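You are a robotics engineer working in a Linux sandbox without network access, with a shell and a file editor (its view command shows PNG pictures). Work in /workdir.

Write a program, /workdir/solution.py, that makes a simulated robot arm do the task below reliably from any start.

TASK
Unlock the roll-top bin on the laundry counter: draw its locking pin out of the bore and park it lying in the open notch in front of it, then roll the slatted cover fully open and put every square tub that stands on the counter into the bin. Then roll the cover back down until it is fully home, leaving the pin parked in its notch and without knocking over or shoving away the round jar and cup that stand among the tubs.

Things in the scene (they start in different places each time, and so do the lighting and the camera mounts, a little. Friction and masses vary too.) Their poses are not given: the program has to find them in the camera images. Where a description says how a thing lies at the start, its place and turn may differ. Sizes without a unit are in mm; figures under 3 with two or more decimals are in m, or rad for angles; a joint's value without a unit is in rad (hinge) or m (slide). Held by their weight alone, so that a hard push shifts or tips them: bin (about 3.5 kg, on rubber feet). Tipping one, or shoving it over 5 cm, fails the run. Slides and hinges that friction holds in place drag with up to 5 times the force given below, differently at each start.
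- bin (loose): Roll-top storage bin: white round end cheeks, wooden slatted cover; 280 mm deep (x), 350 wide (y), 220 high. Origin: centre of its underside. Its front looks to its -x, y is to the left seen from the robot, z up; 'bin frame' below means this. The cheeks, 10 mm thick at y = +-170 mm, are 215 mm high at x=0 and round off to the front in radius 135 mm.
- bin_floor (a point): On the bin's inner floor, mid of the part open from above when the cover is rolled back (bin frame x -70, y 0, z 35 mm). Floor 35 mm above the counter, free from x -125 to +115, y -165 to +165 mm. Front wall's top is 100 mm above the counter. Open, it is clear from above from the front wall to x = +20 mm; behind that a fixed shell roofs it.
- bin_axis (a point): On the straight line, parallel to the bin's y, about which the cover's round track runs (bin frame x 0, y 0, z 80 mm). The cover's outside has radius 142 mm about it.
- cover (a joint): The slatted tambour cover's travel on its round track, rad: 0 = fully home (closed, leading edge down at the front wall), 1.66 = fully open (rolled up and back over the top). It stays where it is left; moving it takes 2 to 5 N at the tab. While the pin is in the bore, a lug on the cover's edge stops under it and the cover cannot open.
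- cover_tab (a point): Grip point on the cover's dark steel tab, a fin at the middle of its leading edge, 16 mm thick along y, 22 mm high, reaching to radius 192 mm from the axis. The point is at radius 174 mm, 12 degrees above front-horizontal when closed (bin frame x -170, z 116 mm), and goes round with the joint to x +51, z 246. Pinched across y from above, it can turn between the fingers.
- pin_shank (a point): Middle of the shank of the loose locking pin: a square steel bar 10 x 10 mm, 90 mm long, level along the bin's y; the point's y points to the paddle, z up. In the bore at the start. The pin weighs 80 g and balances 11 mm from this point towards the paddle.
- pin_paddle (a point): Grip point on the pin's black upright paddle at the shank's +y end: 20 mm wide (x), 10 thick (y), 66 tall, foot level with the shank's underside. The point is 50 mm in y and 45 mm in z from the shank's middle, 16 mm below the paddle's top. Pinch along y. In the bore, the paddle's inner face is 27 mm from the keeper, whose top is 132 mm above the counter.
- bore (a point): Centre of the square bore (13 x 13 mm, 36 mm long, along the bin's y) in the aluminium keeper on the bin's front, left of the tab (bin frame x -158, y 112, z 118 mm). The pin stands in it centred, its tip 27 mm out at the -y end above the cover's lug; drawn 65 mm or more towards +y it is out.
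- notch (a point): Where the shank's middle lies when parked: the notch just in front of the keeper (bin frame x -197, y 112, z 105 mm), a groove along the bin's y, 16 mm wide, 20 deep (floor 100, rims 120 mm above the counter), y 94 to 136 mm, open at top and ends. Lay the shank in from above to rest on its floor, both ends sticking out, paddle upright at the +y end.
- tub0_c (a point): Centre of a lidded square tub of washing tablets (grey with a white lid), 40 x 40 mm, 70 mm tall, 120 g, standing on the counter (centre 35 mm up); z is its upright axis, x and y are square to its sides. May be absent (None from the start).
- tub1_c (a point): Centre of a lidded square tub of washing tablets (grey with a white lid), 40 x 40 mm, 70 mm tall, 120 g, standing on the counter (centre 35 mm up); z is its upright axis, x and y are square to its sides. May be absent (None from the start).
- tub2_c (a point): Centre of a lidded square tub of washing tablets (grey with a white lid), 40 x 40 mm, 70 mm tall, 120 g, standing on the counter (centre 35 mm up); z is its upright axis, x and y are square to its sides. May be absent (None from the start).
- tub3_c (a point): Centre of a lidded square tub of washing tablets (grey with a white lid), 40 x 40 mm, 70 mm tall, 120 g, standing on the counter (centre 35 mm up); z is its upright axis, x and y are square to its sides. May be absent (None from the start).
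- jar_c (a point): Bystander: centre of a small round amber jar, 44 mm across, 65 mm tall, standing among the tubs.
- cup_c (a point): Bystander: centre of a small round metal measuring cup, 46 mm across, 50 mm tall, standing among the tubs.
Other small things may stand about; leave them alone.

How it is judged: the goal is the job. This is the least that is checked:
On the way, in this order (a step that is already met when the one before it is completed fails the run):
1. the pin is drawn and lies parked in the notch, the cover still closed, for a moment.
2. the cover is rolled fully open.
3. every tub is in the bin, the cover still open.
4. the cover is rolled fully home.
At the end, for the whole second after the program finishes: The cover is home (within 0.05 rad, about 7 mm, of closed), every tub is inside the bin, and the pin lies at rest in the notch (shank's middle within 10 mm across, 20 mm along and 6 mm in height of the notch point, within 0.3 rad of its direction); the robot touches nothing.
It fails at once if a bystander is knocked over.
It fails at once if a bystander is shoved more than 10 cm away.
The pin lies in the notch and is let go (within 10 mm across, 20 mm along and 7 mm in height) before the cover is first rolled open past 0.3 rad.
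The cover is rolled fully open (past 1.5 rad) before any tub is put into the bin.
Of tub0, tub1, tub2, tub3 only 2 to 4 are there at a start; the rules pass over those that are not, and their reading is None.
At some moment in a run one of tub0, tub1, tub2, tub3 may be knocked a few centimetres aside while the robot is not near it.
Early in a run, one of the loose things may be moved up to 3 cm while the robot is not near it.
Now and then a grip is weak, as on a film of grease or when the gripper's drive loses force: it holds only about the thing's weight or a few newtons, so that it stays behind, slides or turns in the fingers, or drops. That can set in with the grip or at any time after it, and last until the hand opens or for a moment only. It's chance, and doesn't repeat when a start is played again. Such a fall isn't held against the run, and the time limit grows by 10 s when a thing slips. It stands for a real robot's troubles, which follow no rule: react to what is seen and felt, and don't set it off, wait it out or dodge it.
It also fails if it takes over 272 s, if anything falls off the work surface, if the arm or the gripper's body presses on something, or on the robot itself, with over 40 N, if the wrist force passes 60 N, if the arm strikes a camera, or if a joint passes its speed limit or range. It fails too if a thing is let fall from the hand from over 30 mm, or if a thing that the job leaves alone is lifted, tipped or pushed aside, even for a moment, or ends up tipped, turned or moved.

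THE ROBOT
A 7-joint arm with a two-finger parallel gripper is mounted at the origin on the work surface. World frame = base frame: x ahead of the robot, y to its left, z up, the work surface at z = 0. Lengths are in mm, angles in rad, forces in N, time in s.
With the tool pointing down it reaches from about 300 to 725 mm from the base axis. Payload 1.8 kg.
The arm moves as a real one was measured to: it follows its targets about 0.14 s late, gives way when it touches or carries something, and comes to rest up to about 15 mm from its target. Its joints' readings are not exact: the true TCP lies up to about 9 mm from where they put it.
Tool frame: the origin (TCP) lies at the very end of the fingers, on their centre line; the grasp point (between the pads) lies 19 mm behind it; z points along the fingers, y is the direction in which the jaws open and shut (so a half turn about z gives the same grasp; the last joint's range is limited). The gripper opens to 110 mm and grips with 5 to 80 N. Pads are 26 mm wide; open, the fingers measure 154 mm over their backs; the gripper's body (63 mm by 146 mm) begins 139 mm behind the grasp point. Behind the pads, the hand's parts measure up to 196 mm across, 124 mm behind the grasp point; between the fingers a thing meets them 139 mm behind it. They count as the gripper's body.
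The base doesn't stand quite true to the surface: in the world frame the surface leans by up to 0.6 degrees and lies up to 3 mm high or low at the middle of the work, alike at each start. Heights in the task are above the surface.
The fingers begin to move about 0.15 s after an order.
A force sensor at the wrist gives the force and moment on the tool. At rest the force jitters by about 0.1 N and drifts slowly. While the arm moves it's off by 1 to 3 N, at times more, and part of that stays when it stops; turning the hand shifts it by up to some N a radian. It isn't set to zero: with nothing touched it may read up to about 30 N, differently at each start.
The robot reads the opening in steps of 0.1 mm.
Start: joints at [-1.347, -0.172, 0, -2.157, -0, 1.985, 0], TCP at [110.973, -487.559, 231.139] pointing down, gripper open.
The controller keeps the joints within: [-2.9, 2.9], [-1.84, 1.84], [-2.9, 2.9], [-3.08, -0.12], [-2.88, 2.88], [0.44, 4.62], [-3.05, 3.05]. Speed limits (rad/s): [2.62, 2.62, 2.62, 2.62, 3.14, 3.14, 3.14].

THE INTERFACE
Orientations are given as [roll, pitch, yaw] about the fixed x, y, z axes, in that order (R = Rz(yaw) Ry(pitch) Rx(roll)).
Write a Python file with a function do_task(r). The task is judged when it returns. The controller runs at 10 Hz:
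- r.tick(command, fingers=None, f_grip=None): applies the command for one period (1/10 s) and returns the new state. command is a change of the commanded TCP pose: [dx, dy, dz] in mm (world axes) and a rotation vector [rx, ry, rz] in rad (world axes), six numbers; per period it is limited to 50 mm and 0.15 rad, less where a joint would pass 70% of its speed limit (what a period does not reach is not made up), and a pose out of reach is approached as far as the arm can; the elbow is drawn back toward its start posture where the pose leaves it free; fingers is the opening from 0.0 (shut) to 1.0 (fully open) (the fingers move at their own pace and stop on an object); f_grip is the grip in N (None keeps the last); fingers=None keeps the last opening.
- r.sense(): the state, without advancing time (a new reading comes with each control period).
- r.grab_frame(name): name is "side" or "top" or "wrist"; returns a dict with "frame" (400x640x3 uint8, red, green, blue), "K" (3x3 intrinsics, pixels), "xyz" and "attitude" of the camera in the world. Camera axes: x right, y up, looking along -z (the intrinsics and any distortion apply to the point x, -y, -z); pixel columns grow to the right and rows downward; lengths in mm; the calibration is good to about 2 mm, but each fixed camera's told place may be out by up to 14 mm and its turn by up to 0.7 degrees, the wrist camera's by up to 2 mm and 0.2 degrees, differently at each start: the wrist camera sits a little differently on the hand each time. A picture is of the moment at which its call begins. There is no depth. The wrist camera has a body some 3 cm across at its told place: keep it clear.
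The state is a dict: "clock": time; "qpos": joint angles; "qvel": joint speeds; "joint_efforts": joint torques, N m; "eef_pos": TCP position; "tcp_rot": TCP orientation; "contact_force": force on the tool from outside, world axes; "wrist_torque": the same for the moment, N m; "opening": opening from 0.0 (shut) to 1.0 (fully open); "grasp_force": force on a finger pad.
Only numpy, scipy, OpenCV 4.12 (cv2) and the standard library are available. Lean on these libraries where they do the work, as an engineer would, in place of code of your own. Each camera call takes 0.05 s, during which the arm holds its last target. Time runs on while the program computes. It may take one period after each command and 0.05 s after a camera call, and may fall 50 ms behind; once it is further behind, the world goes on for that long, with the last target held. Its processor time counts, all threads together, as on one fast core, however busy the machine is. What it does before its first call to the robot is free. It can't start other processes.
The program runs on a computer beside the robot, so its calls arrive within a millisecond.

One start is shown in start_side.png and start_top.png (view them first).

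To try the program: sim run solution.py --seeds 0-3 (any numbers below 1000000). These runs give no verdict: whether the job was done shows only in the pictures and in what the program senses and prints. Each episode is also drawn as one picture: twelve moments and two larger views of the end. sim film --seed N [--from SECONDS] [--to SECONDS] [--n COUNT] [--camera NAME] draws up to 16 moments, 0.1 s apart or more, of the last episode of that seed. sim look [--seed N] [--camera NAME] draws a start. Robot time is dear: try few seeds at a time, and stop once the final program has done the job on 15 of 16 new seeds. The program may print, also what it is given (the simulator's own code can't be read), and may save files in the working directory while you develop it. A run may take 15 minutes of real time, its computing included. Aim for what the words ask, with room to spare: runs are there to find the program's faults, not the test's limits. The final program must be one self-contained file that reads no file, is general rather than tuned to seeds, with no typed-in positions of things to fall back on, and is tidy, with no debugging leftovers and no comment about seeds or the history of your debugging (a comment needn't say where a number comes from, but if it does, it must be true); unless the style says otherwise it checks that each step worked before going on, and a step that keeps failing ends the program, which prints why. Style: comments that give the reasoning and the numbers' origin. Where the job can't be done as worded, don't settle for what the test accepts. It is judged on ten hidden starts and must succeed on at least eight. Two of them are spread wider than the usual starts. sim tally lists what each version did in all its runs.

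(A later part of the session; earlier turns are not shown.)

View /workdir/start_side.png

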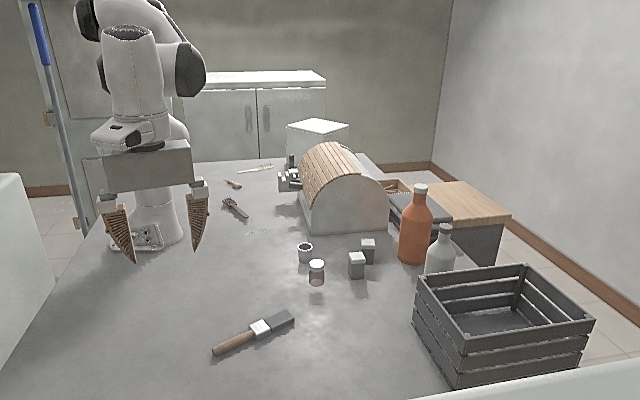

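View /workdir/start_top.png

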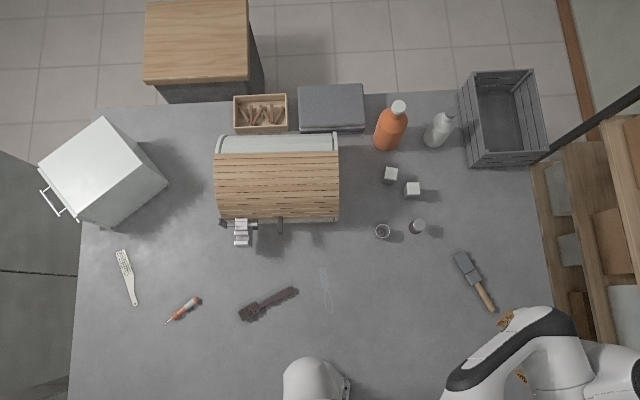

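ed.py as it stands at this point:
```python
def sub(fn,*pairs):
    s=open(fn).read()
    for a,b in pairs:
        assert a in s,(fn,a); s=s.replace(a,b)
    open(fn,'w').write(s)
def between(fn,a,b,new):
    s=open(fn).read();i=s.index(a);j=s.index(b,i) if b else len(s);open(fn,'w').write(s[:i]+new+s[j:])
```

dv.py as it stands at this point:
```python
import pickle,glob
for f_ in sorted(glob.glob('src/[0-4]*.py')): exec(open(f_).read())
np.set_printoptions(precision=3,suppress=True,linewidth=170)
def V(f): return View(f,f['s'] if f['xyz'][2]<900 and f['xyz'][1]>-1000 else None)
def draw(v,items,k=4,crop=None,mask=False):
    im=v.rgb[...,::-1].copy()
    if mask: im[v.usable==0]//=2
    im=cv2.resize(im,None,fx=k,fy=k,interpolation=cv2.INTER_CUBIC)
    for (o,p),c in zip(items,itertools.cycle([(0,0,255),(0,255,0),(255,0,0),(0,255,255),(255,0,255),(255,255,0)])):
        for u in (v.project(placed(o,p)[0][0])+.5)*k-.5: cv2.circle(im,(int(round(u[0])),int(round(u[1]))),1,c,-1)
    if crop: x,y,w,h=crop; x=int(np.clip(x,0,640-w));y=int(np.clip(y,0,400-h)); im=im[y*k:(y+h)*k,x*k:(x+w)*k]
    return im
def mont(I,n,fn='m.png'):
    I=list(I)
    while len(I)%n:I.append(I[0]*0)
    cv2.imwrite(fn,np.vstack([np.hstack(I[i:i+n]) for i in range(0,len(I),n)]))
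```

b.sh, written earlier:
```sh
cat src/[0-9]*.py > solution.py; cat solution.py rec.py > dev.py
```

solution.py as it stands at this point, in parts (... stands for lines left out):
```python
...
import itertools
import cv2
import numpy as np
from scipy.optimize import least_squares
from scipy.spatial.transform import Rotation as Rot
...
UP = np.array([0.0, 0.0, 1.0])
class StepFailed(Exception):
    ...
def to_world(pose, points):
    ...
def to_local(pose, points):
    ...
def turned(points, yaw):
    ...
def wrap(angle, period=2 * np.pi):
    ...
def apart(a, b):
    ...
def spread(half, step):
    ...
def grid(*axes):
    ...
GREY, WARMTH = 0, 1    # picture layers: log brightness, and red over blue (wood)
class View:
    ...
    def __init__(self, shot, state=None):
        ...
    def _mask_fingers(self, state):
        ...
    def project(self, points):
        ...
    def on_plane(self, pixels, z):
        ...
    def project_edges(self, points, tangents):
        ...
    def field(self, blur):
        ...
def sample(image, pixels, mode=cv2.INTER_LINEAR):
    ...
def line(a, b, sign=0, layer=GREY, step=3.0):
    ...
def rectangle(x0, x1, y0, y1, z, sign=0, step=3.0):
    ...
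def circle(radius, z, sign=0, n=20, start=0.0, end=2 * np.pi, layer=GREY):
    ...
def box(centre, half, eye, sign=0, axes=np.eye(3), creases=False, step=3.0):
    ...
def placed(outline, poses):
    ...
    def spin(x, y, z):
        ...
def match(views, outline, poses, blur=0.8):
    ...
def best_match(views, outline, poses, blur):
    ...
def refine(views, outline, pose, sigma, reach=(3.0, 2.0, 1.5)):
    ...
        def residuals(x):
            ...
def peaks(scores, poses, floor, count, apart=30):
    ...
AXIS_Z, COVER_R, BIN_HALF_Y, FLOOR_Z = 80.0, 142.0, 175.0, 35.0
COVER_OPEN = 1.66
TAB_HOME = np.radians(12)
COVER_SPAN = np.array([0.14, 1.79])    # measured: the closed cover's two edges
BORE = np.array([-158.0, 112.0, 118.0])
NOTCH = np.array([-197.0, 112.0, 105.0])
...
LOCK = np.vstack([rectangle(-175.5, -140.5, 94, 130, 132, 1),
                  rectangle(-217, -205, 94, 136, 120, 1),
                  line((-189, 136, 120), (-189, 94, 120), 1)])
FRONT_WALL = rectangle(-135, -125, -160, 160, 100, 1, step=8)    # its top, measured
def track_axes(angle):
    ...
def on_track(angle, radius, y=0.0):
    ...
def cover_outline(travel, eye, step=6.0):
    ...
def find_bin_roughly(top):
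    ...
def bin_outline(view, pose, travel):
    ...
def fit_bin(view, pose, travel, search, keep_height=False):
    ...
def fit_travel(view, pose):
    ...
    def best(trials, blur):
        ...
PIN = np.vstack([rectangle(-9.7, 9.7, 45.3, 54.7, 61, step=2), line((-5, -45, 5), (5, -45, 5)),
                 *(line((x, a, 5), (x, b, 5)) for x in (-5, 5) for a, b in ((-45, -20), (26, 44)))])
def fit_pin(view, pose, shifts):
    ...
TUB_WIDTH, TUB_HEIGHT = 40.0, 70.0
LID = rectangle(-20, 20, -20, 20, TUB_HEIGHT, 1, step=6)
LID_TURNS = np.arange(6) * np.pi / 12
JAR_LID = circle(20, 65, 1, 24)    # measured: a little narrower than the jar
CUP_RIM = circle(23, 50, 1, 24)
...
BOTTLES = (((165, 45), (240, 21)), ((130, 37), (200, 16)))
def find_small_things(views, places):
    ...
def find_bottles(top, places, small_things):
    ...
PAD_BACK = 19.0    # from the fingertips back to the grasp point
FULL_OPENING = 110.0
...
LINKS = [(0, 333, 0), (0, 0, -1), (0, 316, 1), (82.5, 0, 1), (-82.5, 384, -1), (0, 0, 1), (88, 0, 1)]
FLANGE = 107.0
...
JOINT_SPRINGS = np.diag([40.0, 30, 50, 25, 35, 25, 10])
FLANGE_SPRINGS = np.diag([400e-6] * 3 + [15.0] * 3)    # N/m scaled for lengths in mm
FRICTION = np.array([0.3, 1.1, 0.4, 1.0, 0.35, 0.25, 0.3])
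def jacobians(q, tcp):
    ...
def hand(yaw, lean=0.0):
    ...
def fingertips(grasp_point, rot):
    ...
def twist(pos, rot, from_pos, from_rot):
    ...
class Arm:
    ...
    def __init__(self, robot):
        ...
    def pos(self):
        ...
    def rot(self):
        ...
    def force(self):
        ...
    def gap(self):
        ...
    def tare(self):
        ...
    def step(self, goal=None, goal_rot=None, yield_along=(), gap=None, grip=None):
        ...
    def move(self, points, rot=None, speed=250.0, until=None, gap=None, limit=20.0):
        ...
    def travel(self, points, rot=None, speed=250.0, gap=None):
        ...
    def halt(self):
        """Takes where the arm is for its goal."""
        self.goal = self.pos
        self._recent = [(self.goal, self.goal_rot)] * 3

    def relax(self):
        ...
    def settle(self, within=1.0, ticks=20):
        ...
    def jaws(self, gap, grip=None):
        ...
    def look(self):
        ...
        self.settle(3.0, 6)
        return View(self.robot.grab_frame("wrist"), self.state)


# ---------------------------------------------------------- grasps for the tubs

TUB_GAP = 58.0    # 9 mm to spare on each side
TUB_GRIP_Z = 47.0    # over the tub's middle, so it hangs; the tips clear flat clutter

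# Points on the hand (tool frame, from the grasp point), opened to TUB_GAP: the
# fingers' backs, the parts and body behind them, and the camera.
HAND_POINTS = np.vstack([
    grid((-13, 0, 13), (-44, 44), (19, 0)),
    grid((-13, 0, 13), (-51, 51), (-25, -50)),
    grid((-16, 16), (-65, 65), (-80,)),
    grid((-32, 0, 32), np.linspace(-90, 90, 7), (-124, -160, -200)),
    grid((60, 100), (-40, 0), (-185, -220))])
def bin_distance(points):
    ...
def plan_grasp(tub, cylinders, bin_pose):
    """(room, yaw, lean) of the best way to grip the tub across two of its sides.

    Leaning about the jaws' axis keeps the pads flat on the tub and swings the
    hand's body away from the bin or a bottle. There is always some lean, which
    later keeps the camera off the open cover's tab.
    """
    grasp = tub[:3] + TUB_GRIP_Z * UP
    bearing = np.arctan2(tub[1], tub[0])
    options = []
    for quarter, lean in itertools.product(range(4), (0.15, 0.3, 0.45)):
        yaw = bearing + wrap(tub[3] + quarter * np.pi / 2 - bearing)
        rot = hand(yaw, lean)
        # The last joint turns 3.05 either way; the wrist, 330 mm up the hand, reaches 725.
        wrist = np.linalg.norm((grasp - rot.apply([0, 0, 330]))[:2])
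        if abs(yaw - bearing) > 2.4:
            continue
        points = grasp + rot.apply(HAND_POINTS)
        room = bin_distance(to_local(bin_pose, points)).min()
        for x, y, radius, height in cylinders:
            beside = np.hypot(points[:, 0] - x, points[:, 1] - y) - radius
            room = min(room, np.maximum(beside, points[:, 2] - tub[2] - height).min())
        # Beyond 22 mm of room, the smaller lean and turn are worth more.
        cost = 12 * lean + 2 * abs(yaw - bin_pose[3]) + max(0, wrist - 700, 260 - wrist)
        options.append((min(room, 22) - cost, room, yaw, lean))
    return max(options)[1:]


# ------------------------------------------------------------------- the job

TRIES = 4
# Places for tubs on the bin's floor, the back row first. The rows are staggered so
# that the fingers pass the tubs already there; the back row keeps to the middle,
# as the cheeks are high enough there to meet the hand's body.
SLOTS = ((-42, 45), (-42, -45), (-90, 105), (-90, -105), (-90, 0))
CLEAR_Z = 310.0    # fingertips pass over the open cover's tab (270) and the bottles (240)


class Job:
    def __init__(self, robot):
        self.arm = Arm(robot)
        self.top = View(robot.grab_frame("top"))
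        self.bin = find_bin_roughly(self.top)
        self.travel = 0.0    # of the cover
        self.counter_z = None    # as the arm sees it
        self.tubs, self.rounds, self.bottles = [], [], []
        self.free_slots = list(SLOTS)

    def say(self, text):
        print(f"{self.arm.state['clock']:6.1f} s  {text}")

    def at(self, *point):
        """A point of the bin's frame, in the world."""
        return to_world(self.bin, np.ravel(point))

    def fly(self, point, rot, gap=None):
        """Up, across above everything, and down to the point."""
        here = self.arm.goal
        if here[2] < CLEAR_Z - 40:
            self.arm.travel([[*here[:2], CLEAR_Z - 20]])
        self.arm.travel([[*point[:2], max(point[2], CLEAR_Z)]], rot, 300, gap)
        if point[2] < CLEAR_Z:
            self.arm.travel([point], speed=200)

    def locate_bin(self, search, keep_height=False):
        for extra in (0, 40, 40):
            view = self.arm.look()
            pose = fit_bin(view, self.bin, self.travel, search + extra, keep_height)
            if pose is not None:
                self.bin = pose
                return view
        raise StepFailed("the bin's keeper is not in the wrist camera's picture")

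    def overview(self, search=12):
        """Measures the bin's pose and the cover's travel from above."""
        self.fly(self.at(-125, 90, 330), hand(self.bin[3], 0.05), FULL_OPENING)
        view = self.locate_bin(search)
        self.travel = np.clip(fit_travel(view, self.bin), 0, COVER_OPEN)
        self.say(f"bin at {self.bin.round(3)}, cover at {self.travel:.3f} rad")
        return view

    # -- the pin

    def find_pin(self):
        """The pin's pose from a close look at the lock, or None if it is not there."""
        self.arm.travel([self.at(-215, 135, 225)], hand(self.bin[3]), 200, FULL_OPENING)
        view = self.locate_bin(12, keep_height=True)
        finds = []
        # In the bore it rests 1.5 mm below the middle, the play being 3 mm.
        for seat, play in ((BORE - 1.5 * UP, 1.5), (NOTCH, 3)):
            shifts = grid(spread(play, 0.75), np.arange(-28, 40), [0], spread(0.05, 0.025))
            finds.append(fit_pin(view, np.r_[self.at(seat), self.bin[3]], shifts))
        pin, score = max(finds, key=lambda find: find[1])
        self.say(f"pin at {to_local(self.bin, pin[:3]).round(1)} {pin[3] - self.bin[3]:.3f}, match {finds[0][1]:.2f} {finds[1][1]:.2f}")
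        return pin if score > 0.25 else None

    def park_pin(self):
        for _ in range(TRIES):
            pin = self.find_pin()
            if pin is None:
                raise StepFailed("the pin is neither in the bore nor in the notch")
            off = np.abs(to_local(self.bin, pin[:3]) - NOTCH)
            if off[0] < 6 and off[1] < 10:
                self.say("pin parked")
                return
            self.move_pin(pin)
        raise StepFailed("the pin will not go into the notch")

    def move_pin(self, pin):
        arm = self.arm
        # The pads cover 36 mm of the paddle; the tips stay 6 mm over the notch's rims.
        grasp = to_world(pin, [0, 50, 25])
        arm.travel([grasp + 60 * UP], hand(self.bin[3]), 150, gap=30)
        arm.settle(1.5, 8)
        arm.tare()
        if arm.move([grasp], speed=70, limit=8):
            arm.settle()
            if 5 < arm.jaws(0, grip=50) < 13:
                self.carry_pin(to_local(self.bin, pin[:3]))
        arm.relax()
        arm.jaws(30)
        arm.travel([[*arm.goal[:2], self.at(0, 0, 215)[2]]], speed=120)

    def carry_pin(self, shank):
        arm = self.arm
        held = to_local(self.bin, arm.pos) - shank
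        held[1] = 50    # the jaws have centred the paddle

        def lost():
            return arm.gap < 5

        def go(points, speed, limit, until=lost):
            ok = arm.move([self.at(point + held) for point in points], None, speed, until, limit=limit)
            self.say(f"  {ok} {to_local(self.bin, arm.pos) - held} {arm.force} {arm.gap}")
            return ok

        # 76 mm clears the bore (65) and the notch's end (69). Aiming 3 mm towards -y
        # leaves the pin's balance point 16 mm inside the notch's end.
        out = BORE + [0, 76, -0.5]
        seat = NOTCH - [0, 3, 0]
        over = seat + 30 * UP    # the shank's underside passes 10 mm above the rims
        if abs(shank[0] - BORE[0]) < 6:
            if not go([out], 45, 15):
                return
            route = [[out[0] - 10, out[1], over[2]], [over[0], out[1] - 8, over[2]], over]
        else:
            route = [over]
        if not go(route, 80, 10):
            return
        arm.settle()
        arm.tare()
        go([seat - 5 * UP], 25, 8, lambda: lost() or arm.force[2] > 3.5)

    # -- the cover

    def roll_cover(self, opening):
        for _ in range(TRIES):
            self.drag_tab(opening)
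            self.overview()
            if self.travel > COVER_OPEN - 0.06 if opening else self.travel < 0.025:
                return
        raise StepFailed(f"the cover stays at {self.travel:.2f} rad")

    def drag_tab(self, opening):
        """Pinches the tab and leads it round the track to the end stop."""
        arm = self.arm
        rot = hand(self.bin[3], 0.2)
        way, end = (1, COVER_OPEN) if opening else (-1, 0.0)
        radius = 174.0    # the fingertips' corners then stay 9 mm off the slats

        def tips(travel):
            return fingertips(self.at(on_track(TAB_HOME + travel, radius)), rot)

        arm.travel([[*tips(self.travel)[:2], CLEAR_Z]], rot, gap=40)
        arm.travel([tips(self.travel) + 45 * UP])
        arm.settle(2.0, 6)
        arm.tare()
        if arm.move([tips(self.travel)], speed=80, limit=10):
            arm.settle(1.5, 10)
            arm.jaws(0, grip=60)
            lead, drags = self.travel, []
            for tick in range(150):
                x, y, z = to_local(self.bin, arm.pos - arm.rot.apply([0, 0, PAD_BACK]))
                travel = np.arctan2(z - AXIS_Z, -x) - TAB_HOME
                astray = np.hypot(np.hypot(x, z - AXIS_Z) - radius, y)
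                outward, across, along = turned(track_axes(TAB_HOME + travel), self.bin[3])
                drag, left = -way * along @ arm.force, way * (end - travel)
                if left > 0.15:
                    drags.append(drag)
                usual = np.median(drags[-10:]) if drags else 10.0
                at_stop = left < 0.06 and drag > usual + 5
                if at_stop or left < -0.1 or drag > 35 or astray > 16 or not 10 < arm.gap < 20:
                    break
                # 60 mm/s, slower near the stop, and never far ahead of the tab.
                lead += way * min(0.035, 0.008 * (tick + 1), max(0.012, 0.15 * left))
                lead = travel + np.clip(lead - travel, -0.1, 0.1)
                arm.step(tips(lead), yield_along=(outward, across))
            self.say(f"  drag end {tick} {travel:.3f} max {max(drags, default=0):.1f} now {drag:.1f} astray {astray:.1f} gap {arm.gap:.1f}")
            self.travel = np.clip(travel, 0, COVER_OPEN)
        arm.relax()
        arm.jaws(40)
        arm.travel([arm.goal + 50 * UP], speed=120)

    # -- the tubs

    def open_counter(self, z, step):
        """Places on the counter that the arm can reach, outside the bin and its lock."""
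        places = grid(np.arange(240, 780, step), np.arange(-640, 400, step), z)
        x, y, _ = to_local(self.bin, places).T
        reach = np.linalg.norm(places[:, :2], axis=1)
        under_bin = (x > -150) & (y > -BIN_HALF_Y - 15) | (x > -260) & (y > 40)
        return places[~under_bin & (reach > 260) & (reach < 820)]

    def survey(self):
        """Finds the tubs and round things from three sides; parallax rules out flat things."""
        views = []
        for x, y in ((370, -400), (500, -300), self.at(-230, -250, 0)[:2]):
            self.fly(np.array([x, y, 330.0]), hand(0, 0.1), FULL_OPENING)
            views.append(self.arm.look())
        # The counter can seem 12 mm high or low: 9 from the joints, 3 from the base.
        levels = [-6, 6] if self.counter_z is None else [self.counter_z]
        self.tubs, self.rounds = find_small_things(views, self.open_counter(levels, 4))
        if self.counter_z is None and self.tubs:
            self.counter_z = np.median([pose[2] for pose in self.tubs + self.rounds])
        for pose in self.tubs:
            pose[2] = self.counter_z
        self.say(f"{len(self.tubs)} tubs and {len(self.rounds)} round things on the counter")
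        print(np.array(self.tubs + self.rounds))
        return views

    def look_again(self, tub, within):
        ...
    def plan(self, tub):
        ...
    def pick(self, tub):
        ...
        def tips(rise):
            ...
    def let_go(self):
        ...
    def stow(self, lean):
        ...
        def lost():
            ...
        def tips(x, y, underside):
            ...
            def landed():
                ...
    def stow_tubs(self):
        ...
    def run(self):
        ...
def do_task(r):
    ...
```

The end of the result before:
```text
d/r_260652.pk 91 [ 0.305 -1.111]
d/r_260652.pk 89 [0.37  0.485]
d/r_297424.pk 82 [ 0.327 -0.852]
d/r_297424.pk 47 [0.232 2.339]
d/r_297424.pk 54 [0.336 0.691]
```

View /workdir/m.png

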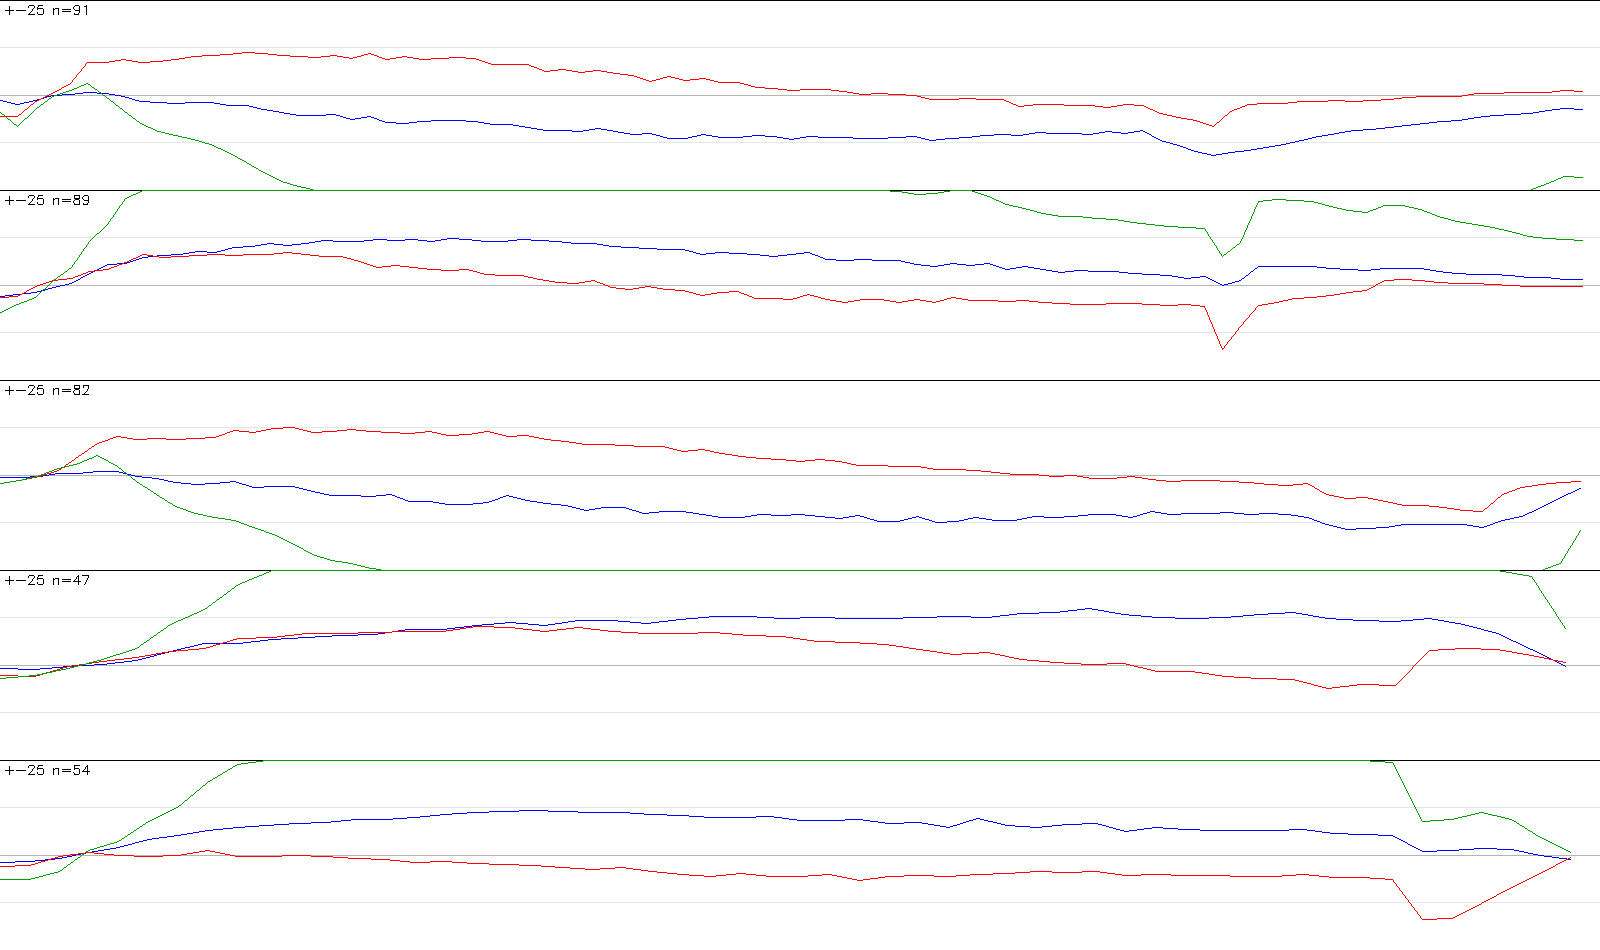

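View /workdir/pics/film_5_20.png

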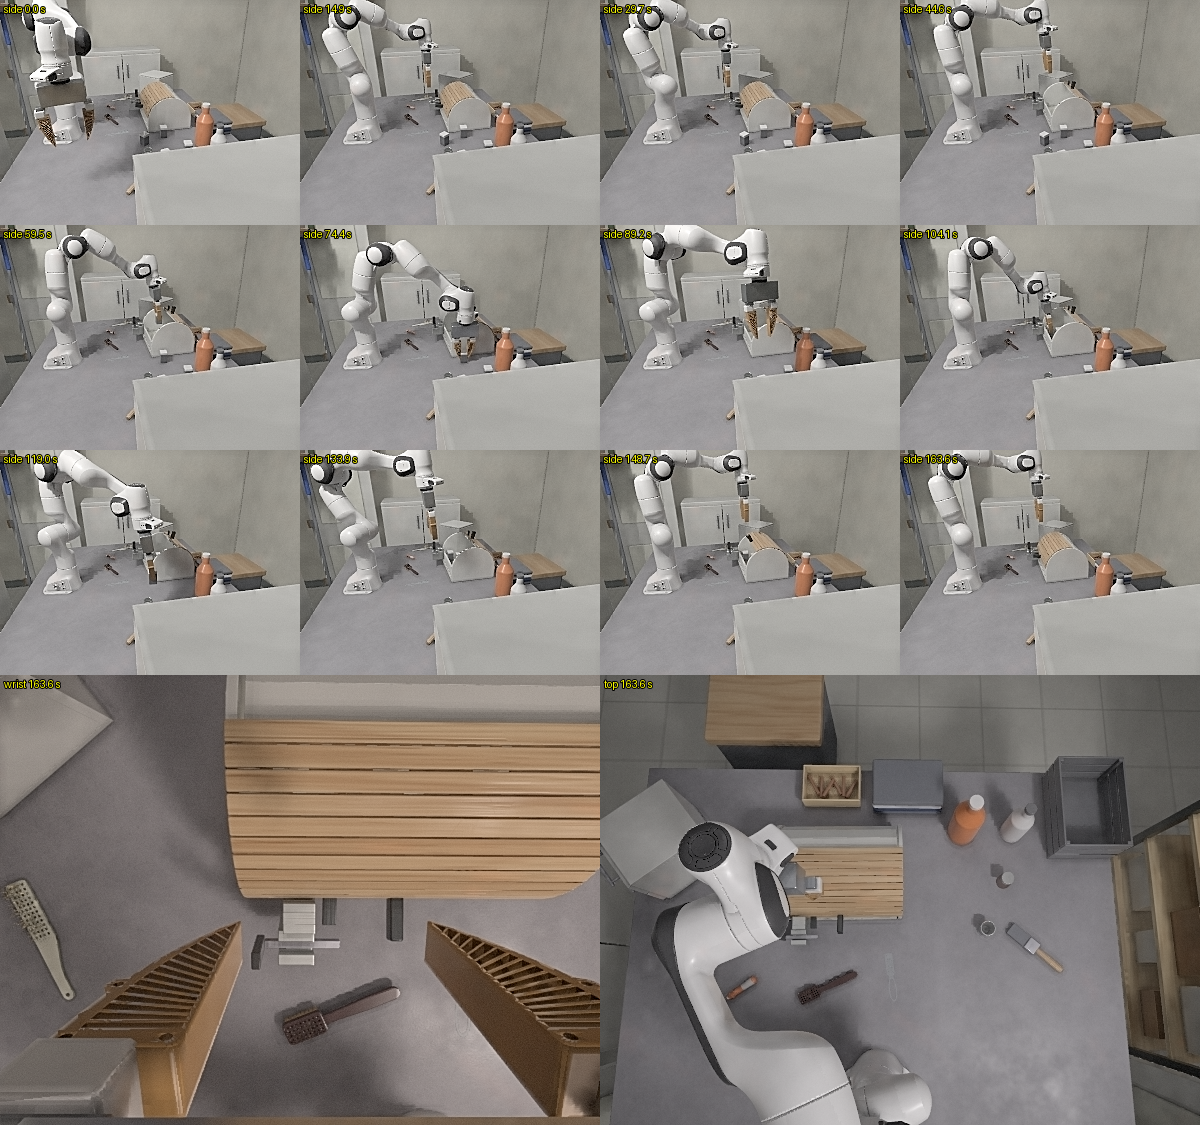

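```bash
cd /workdir; python3 - <<'E'
from ed import *
between('src/5task.py','    # -- the cover','    # -- the tubs','''    # -- the cover

    def roll_cover(self, opening):
        """Rolls the cover to its end stop in strokes, and checks it by eye.

        The bin slides under about 13 N, and the tab twisting between still pads
        would add 5 N to the cover's own drag (both measured). So the hand turns
        with the tab and a little faster, which makes that friction help instead;
        the wrist has room for about a third of the way at a time.
        """
        end = COVER_OPEN if opening else 0.0
        for _ in range(TRIES):
            count = max(1, int(np.ceil(abs(end - self.travel) / 0.57)))
            for n, target in enumerate(np.linspace(self.travel, end, count + 1)[1:]):
                if not self.stroke(target, 1 if opening else -1, n == 0, n == count - 1):
                    break
            self.arm.travel([self.arm.goal + 50 * UP], speed=120)
            self.overview(search=30)
            if abs(end - self.travel) < (0.05 if opening else 0.03):
                return
        raise StepFailed(f"the cover stays at {self.travel:.2f} rad")

    def stroke(self, target, way, first, last):
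        """Pinches the tab, leads it to `target` (or the stop, if `last`) and lets go."""
        arm = self.arm
        middle = (self.travel + target) / 2

        def pose(travel):
            # Mid-stroke the wrist, 330 mm up the hand, is at a comfortable 470 mm.
            reach = np.linalg.norm(self.at(on_track(TAB_HOME + middle, TAB_GRIP_R))[:2])
            lean = np.clip((reach - 470) / 330, -0.15, 0.55) - 1.12 * (travel - middle)
            rot = hand(self.bin[3], lean)
            return fingertips(self.at(on_track(TAB_HOME + travel, TAB_GRIP_R)), rot), rot

        start, rot = pose(self.travel)
        if first:
            arm.travel([[*start[:2], CLEAR_Z]], rot, gap=TAB_GAP)
            arm.travel([start + 45 * UP])
        arm.tare()
        if not arm.move([start], rot, 80, limit=12):
            arm.relax()
            return False
        arm.settle(1.5, 10)
        arm.tare()
        arm.jaws(0, grip=50)
        lead, drags, done = self.travel, [], False
        for tick in range(100):
            x, y, z = to_local(self.bin, arm.pos - arm.rot.apply([0, 0, PAD_BACK]))
            travel = np.arctan2(z - AXIS_Z, -x) - TAB_HOME
            outward, across, along = turned(track_axes(TAB_HOME + travel), self.bin[3])
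            drag, left = -way * along @ arm.force, way * (target - travel)
            # Leaving the circle means that the tab is slipping or the bin is sliding.
            astray = np.hypot(np.hypot(x, z - AXIS_Z) - TAB_GRIP_R, y)
            if astray > 10 or drag > 28 or not 10 < arm.gap < 20:
                break
            if left > 0.06:
                drags.append(drag)
            at_stop = left < 0.06 and drag > np.median(drags[-6:] or [5.0]) + 5
            # Pushing on at the open stop would shove the bin; at home it presses it down.
            done = (at_stop or left < (-0.03 if way > 0 else -0.1)) if last else left < 0.01
            if done:
                break
            # 55 mm/s, slower near the end, and never far ahead of the tab.
            lead += way * min(0.032, 0.008 * (tick + 1), max(0.012, 0.2 * left))
            lead = travel + np.clip(lead - travel, -0.1, 0.1)
            arm.step(*pose(lead), yield_along=(outward, across))
        self.say(f"  stroke {tick} {travel:.3f} {done} drag {np.array(drags[::3]).round()} now {drag:.1f} astray {astray:.1f} gap {arm.gap:.1f}")
        self.travel = np.clip(travel, 0, COVER_OPEN)
        arm.relax()
        arm.jaws(TAB_GAP)
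        return done

''')
sub('src/5task.py',("TRIES = 4\n","TRIES = 4\nTAB_GRIP_R, TAB_GAP = 174.0, 40.0    # at that radius the fingertips stay 9 mm off the slats\n"))
sub('src/3arm.py',('''        self.goal = self.pos
        self._recent''','''        self.goal = self.pos
        self._recent'''))
sub('src/4plan.py',("TUB_GRIP_Z = 47.0","TUB_GRIP_Z = 50.0"))
E
cat > x1.py <<'E'

def _touch(self,p,name):
    a=self.arm;self.fly(p+60*UP,hand(0),0);a.settle();a.tare()
    a.move([p+15*UP],speed=60,limit=5);a.move([p-20*UP],speed=12,until=lambda:a.force[2]>2.5);print('touch',name,a.pos-p,a.force);a.relax();a.travel([a.goal+60*UP])
def _run(self):
    a=self.arm
    self.survey();self.bottles = find_bottles(self.top, self.open_counter([0], 3), self.tubs + self.rounds)
    _touch(self,self.tubs[0][:3]+70*UP,'tub')
    self.overview(60);_touch(self,self.at(-158,108,132),'keeper');self.fly(self.at(-200,100,280),hand(0))
    self.park_pin();self.roll_cover(True)
    for k,tgt in enumerate(((-230,-290),(-200,-130))):
        lean=self.pick(self.tubs.pop())
        a.move([[*a.goal[:2],170]],speed=150);a.move([self.at(*tgt,160)],hand(.3*k,lean),180);a.move([self.at(tgt[0],tgt[1]+25,160)],speed=100,gap=60)
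    self.survey();self.overview();self.roll_cover(False)
    pin=self.find_pin();g=to_world(pin,[0,50,25]);a.travel([g+60*UP],gap=30);a.settle();a.move([g],speed=70);a.jaws(0,50);a.move([g+30*UP],speed=60);a.move([g+30*UP+turned([15,75,0],self.bin[3])],speed=80);a.jaws(13);a.jaws(30)
    a.travel([a.goal+80*UP],gap=110)
    for p in ((-260,150,230),(-300,230,200),(-240,260,200)): a.travel([self.at(*p)],hand(self.bin[3],.1));a.look()
Job.run=_run
E
sh b.sh; cat solution.py x1.py rec.py > x.py; time sim run x.py --seeds 20
```

```text
seed 20: ran (155.87 s, 3.23 s of it while the program computed)
  peaks (forces smoothed over 0.04 s; joint_speed as a share of its limit): {'wrist_N': 16.88, 'joint_speed': 0.55}
  printed:
       6.0 s  4 tubs and 2 round things on the counter
    [[ 428.415 -196.042    1.096    0.569]
     [ 550.81  -137.37     1.096   -0.071]
     [ 631.407 -335.247    1.096   -0.121]
     [ 483.788 -394.292    1.096    0.225]
     [ 425.819 -332.409    2.068   -0.   ]
     [ 577.575 -395.342    3.068   -0.203]]
    touch tub [ 0.2   -0.142  4.137] [-1.014  0.931  3.032]
      17.1 s  bin at [604.792 109.891   7.178   0.013], cover at 0.000 rad
    touch keeper [0.045 0.002 2.294] [-0.867 -0.359  3.582]
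      26.1 s  pin at [-157.7  111.8  116.5] -0.003, match 0.74 0.25
      32.0 s    True [-157.693  186.851  117.097] [-0.403 -0.145 -1.186] 8.083257918552036
      34.0 s    True [-198.218  111.631  135.191] [ 0.416 -1.023 -1.147] 8.083257918552036
      37.7 s    True [-196.484  109.253  102.709] [0.001 0.179 1.728] 8.083257918552036
      41.0 s  pin at [-196.   107.6  105. ] 0.012, match 0.21 0.68
      41.0 s  pin parked
      47.1 s    stroke 22 0.549 True drag [-3.  8.  6.  6.  4.  5.  4.] now 3.3 astray 1.8 gap 13.0
      52.9 s    stroke 22 1.108 True drag [0. 3. 3. 3. 3. 3. 2.] now 2.3 astray 2.8 gap 13.0
      59.4 s    stroke 29 1.692 True drag [ 4.  5.  4.  5.  4.  4.  3. 14.] now 17.2 astray 8.3 gap 11.4
      63.0 s  bin at [630.467 111.993   9.138   0.012], cover at 0.140 rad
      66.7 s    stroke 0 0.138 False drag [] now -0.0 astray 0.8 gap 0.5
      70.8 s  bin at [630.88  110.561  13.489   0.004], cover at 1.650 rad
      74.3 s  tub at [ 484.42 -393.79    1.1     0.24]: 15 mm of room, yaw -1.33 lean 0.15
      76.4 s    again [ 483.83 -394.2     1.1     0.23]
      87.3 s  tub at [ 630.47 -333.86    1.1    -0.11]: 6 mm of room, yaw -0.11 lean 0.15
      89.4 s    again [ 630.17 -334.06    1.1    -0.1 ]
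     104.4 s  2 tubs and 2 round things on the counter
    [[ 431.    -199.795    1.096    0.622]
     [ 551.04  -137.343    1.096   -0.069]
     [ 425.773 -332.123    1.522    0.   ]
     [ 577.923 -395.336    1.918    0.197]]
     107.2 s  bin at [631.21  111.104  11.671   0.008], cover at 1.650 rad
     113.2 s    stroke 23 1.101 True drag [-1. -0.  5.  5.  4.  6.  6.] now 5.3 astray 1.3 gap 13.3
     119.0 s    stroke 22 0.557 True drag [0. 3. 4. 5. 5. 3. 4.] now 3.8 astray 1.3 gap 13.2
     124.5 s    stroke 20 0.047 True drag [1. 4. 4. 4. 4. 4. 2.] now 11.8 astray 1.6 gap 12.6
     128.7 s  bin at [626.005 113.778  -4.291   0.014], cover at 0.045 rad
     133.0 s    stroke 6 0.043 True drag [] now 10.2 astray 0.9 gap 12.9
     137.2 s  bin at [626.681 114.175  -2.357   0.011], cover at 0.045 rad
     141.5 s    stroke 6 0.043 True drag [] now 10.3 astray 0.8 gap 12.9
     145.7 s  bin at [626.644 114.684  -2.652   0.01 ], cover at 0.045 rad
     150.2 s    stroke 7 0.043 True drag [] now 12.5 astray 0.8 gap 12.9
     154.4 s  bin at [626.715 114.904  -2.59    0.008], cover at 0.045 rad
    Stopped: the cover stays at 0.05 rad.
    d/r_297424.pk
seed 20 drawn, picture: /workdir/pics/film_6_20.png
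1 run

real	3m7.865s
user	0m0.035s
sys	0m0.009s
```

```bash
cd /workdir; cat > t8.py <<'E'
from dv import *
F,L=pickle.load(open('d/r_297424.pk','rb'))
B=np.array([604.8,109.9,7.2,.013])
for g,rv,s in L:
    if 56<s['clock']<60.5:
        R=Rot.from_euler('xyz',s['tcp_rot']);x,y,z=to_local(B,s['eef_pos']-R.apply([0,0,19]));print(round(s['clock'],1),np.array([np.arctan2(z-80,-x)-TAB_HOME,np.hypot(x,z-80),y,-s['tcp_rot'][1]]),s['contact_force']-L[0][2]['contact_force'],round(s['opening']*110,1),round(s['grasp_force']))
print([round(f['s']['clock']) for f in F])
sel=[f for f in F if 62<f['s']['clock']<72 or 95<f['s']['clock']<130]
mont([f['frame'][...,::-1] for f in sel],3)
E
python3 t8.py; sim film --seed 20 --from 55 --to 60 --n 8
```

View /workdir/m.png

```text
56.0 [  1.095 176.67   -0.876   0.767] [-0.501 -0.964 -0.972] 40.0 0
56.1 [  1.096 176.044  -0.745   0.766] [-0.498 -1.279 -0.626] 40.0 0
56.2 [  1.097 175.143  -0.486   0.764] [-0.665 -0.881 -0.706] 40.0 0
56.3 [  1.098 174.48   -0.231   0.763] [-0.779 -0.747 -0.681] 30.9 0
56.4 [  1.101 174.126  -1.222   0.762] [-4.923 -1.469  1.695] 11.2 50
56.5 [  1.101 174.149  -1.194   0.762] [-5.707 -1.469  1.507] 11.1 50
56.6 [  1.101 174.198  -1.254   0.762] [-6.037 -0.269  0.534] 11.2 50
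56.7 [  1.101 174.398  -1.229   0.754] [-3.828  0.288 -1.328] 11.1 50
56.8 [  1.103 174.567  -1.196   0.737] [-5.477  0.23  -1.381] 11.2 50
56.9 [  1.113 174.797  -1.222   0.713] [-5.9    0.078 -1.977] 11.2 50
57.0 [  1.135 174.973  -1.279   0.682] [-4.354  0.795 -2.024] 11.2 50
57.1 [  1.168 174.933  -1.404   0.655] [-4.78   0.651 -1.875] 11.2 50
57.2 [  1.205 174.847  -1.526   0.629] [-4.924 -0.157 -1.195] 11.2 50
57.3 [  1.239 174.889  -1.601   0.597] [-6.088 -0.71  -0.085] 11.2 50
57.4 [  1.269 174.975  -1.684   0.562] [-5.5    0.597 -0.937] 11.2 50
57.5 [  1.298 175.054  -1.743   0.526] [-4.681 -0.031 -1.464] 11.2 50
57.6 [  1.329 175.099  -1.813   0.491] [-4.249 -0.828 -1.548] 11.2 50
57.7 [  1.363 175.094  -1.887   0.456] [-4.309  0.729 -0.205] 11.2 50
57.8 [  1.398 175.1    -1.942   0.421] [-4.383 -0.324 -0.587] 11.2 50
57.9 [  1.433 175.113  -1.992   0.385] [-4.646 -0.876 -1.654] 11.2 50
58.0 [  1.466 175.094  -2.053   0.349] [-4.62  -0.685 -1.822] 11.2 50
58.1 [  1.501 175.058  -2.118   0.314] [-4.87  -0.494 -0.395] 11.2 50
58.2 [  1.534 175.051  -2.172   0.279] [-4.32  -0.711 -1.587] 11.2 50
58.3 [  1.566 175.033  -2.219   0.244] [-3.661 -0.457 -0.573] 11.2 50
58.4 [  1.574 175.347  -2.218   0.204] [-8.586 -1.714  2.661] 11.3 50
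58.5 [  1.576 175.577  -2.218   0.171] [-11.376  -1.872   3.442] 11.3 50
58.6 [  1.577 175.783  -2.247   0.143] [-13.8    -2.086   3.538] 11.3 50
58.7 [  1.579 175.961  -2.251   0.12 ] [-16.819  -1.47    5.293] 11.4 50
58.8 [  1.587 176.367  -2.179   0.105] [-17.459  -1.655   4.61 ] 11.4 50
58.9 [  1.614 177.498  -1.911   0.106] [-15.51   -2.144   6.747] 11.4 50
59.0 [  1.644 178.981  -1.667   0.107] [-14.175  -1.164   5.85 ] 11.4 50
59.1 [  1.666 180.233  -1.522   0.101] [-14.711  -1.456   5.269] 11.4 50
59.2 [  1.679 181.058  -1.437   0.089] [-15.124  -1.431   6.245] 11.4 50
59.3 [  1.687 181.621  -1.382   0.075] [-15.333  -1.651   5.347] 11.4 50
59.4 [  1.695 182.191  -1.325   0.059] [-16.288  -2.076   6.434] 11.4 50
59.5 [  1.705 183.081  -1.284   0.047] [-14.52   -1.144   3.191] 11.4 50
59.6 [  1.711 183.59   -1.343   0.04 ] [-12.453  -0.607   1.915] 11.4 50
59.7 [  1.711 183.54   -1.32    0.038] [-11.587  -0.866   1.189] 11.4 50
59.8 [  1.71  183.456  -1.317   0.038] [-10.654  -0.8     1.549] 11.4 50
59.9 [  1.709 183.362  -1.329   0.038] [-7.618 -0.36   0.824] 11.4 50
60.0 [  1.71  183.505  -1.32    0.04 ] [-1.452 -0.663 -0.46 ] 20.6 0
60.1 [  1.73  185.764  -2.053   0.052] [-0.492 -1.058  0.288] 37.5 0
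60.2 [  1.738 186.792  -3.406   0.057] [-0.746 -1.26   0.011] 39.7 0
60.3 [  1.738 186.651  -4.08    0.057] [-0.623 -1.139 -0.091] 40.0 0
60.4 [  1.737 186.432  -4.01    0.057] [-1.124 -0.608 -0.283] 40.0 0
[0, 3, 4, 6, 17, 26, 41, 63, 71, 74, 76, 87, 89, 101, 103, 104, 107, 129, 137, 146, 154]
picture: /workdir/pics/part_0_20.png
```

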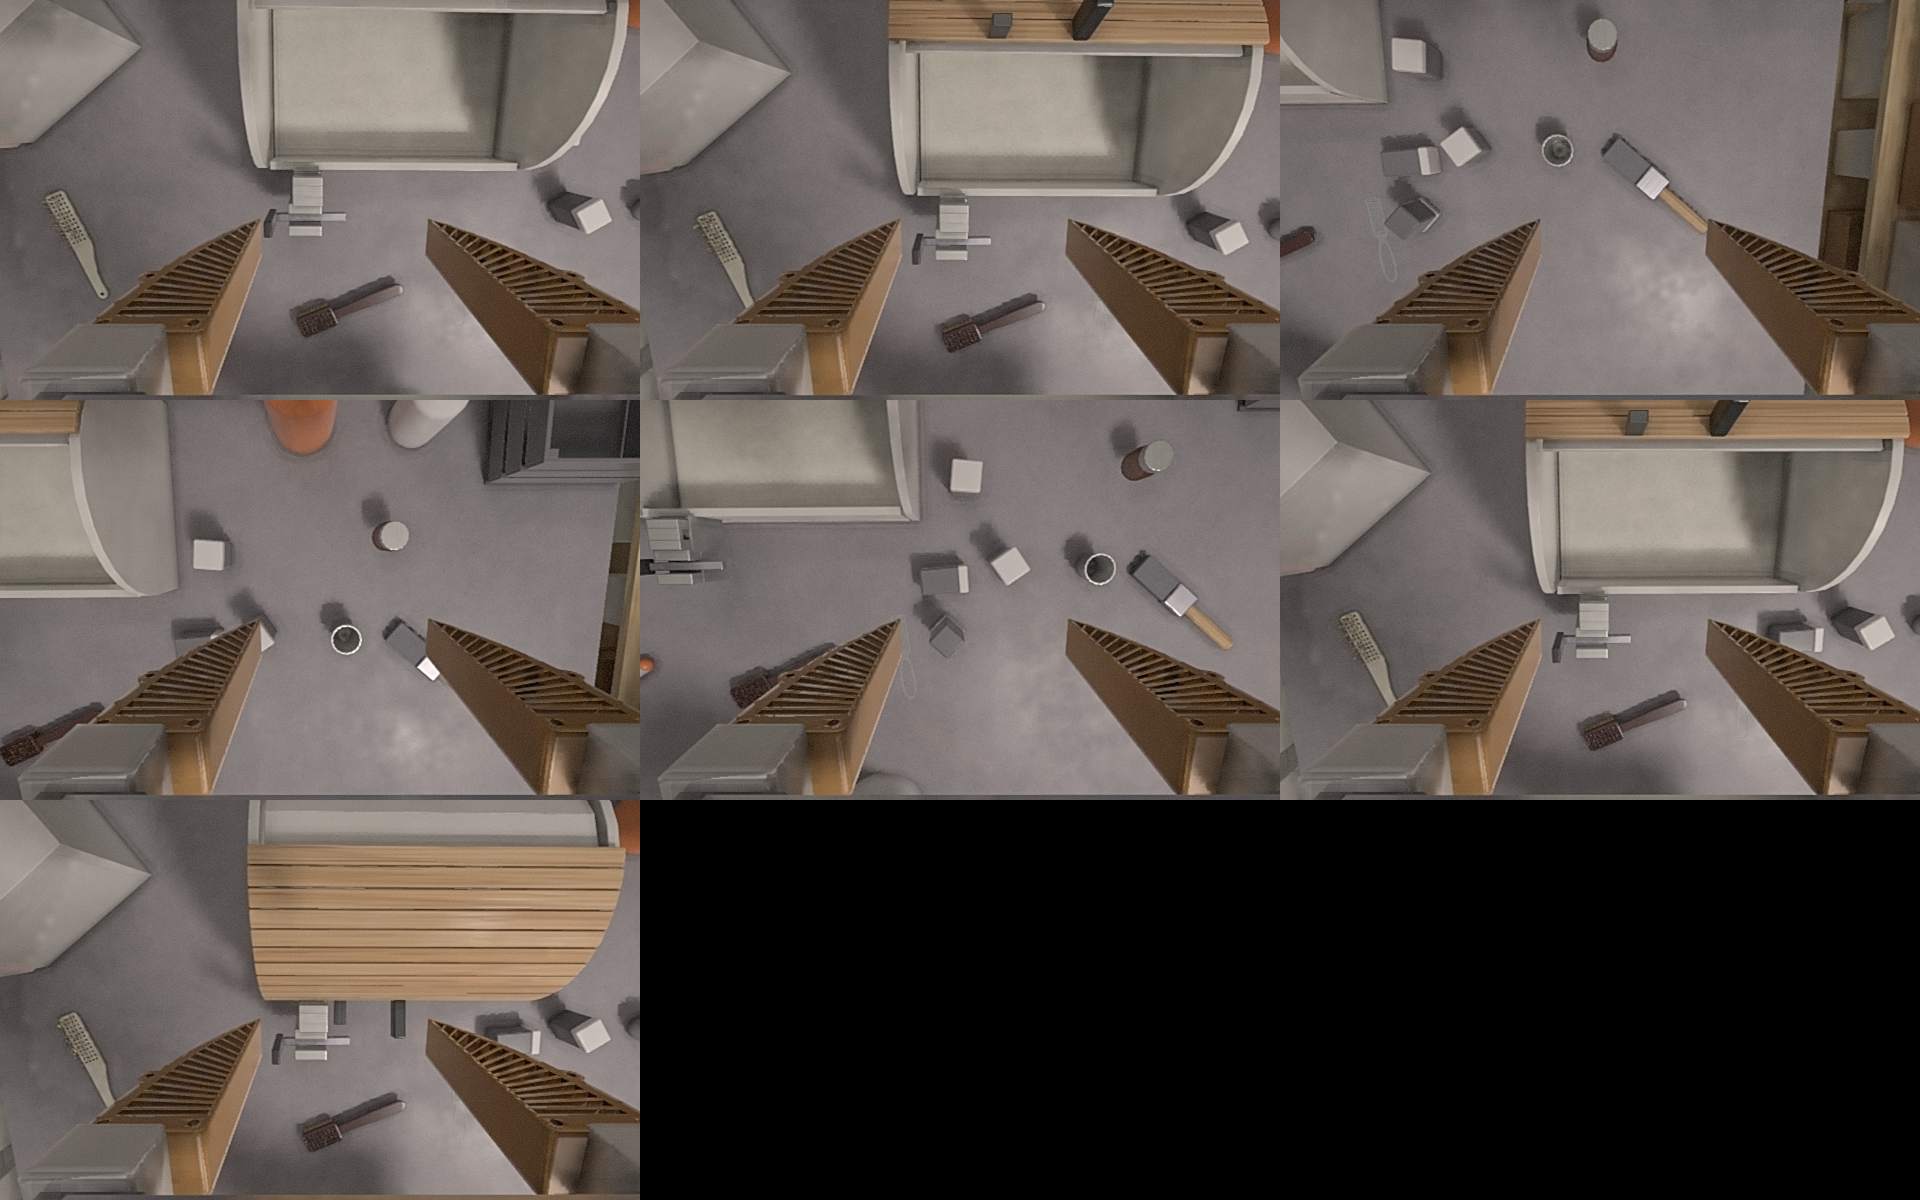

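```bash
cd /workdir; cp d/r_297424.pk d/drop20.pk; cat > t9.py <<'E'
from dv import *
import time
F,L=pickle.load(open('d/drop20.pk','rb'))
W0=[V(f) for f in F[1:4]];W=[V(f) for f in F[13:16]]
pl=grid(np.arange(260,600,4),np.arange(-500,100,4),[2])
LY=np.vstack([rectangle(-35,35,-20,20,40,0,6)])
LY2=np.vstack([rectangle(23,35,-20,20,40,1,5),line((-35,20,40),(-35,-20,40),step=5),line((-35,-20,40),(23,-20,40),step=5),line((-35,20,40),(23,20,40),step=5)])
I=[]
for name,O,ang in (('lying',LY,np.arange(15)*np.pi/15),('ly2',LY2,np.arange(30)*np.pi/15),('inv',rectangle(-19,19,-19,19,70,0,6),LID_TURNS)):
    t=time.time();G=np.vstack([np.c_[pl,np.full(len(pl),a)] for a in ang]);s=match(W,O[::2],G,1.5);print(name,time.time()-t)
    for k,p in enumerate(peaks(s,G,.05,6)):
        s0=match(W,O[::2],p,1.5);p=refine(W,O,p,[3,3,2,.2]);print('  ',s0,p,match(W,O,p),np.array([match([w],O,p)[0] for w in W]),match(W0,O,p))
        if k<2 and name!='lying':I.append((O,p))
mont([draw(W[0],I,5,(60,100,200,160)),draw(W[2],I,5,(230,110,200,160))],2)
E
python3 t9.py
```

View /workdir/m.png

```text
lying 2.4371869564056396
   [0.5] [ 406.563 -106.95     0.482    1.687] [0.445] [0.443 0.151 0.413] [0.025]
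   [0.422] [296.52   68.774   4.944   2.016] [0.334] [0.219 0.    0.125] [0.242]
   [0.4] [ 410.911 -430.252  -12.826    0.882] [0.453] [0.42  0.273 0.546] [0.457]
   [0.33] [ 388.126 -458.395  -16.282    0.884] [0.362] [0.35  0.171 0.404] [0.353]
   [0.328] [ 435.805 -319.222    2.224    0.863] [0.228] [0.202 0.191 0.291] [0.213]
   [0.303] [ 555.58  -139.89     8.136    1.472] [0.289] [0.487 0.113 0.267] [0.24]
ly2 5.748877048492432
   [0.539] [ 406.499 -106.172   -0.234    4.826] [0.482] [0.478 0.129 0.464] [0.01]
   [0.323] [ 412.618 -163.683    0.804    1.65 ] [0.32] [0.359 0.    0.281] [-0.03]
   [0.239] [290.25   82.174   2.509   2.005] [0.237] [0.153 0.    0.084] [0.194]
   [0.227] [ 418.072 -421.227  -12.02     4.015] [0.197] [0.151 0.181 0.227] [0.22]
   [0.218] [292.089  53.902   2.092   5.273] [0.148] [0.148 0.    0.   ] [0.115]
   [0.217] [ 428.139 -328.967    4.47     4.384] [0.138] [0.134 0.117 0.162] [0.127]
inv 0.4454014301300049
   [0.679] [ 550.93  -137.638    2.843   -0.06 ] [0.667] [0.621 0.686 0.694] [0.641]
   [0.626] [ 431.259 -200.018    1.82     0.638] [0.654] [0.603 0.205 0.69 ] [0.333]
   [0.436] [ 323.214 -110.388   -0.585    0.809] [0.414] [0.467 0.    0.36 ] [0.022]
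   [0.356] [ 428.296 -332.125   -8.505    0.477] [0.345] [0.4   0.383 0.25 ] [0.347]
   [0.345] [ 577.031 -395.184   -2.447   -0.052] [0.327] [0.369 0.357 0.254] [0.331]
   [0.327] [ 415.774 -162.979    0.48     0.566] [0.192] [0.213 0.    0.171] [-0.023]
```

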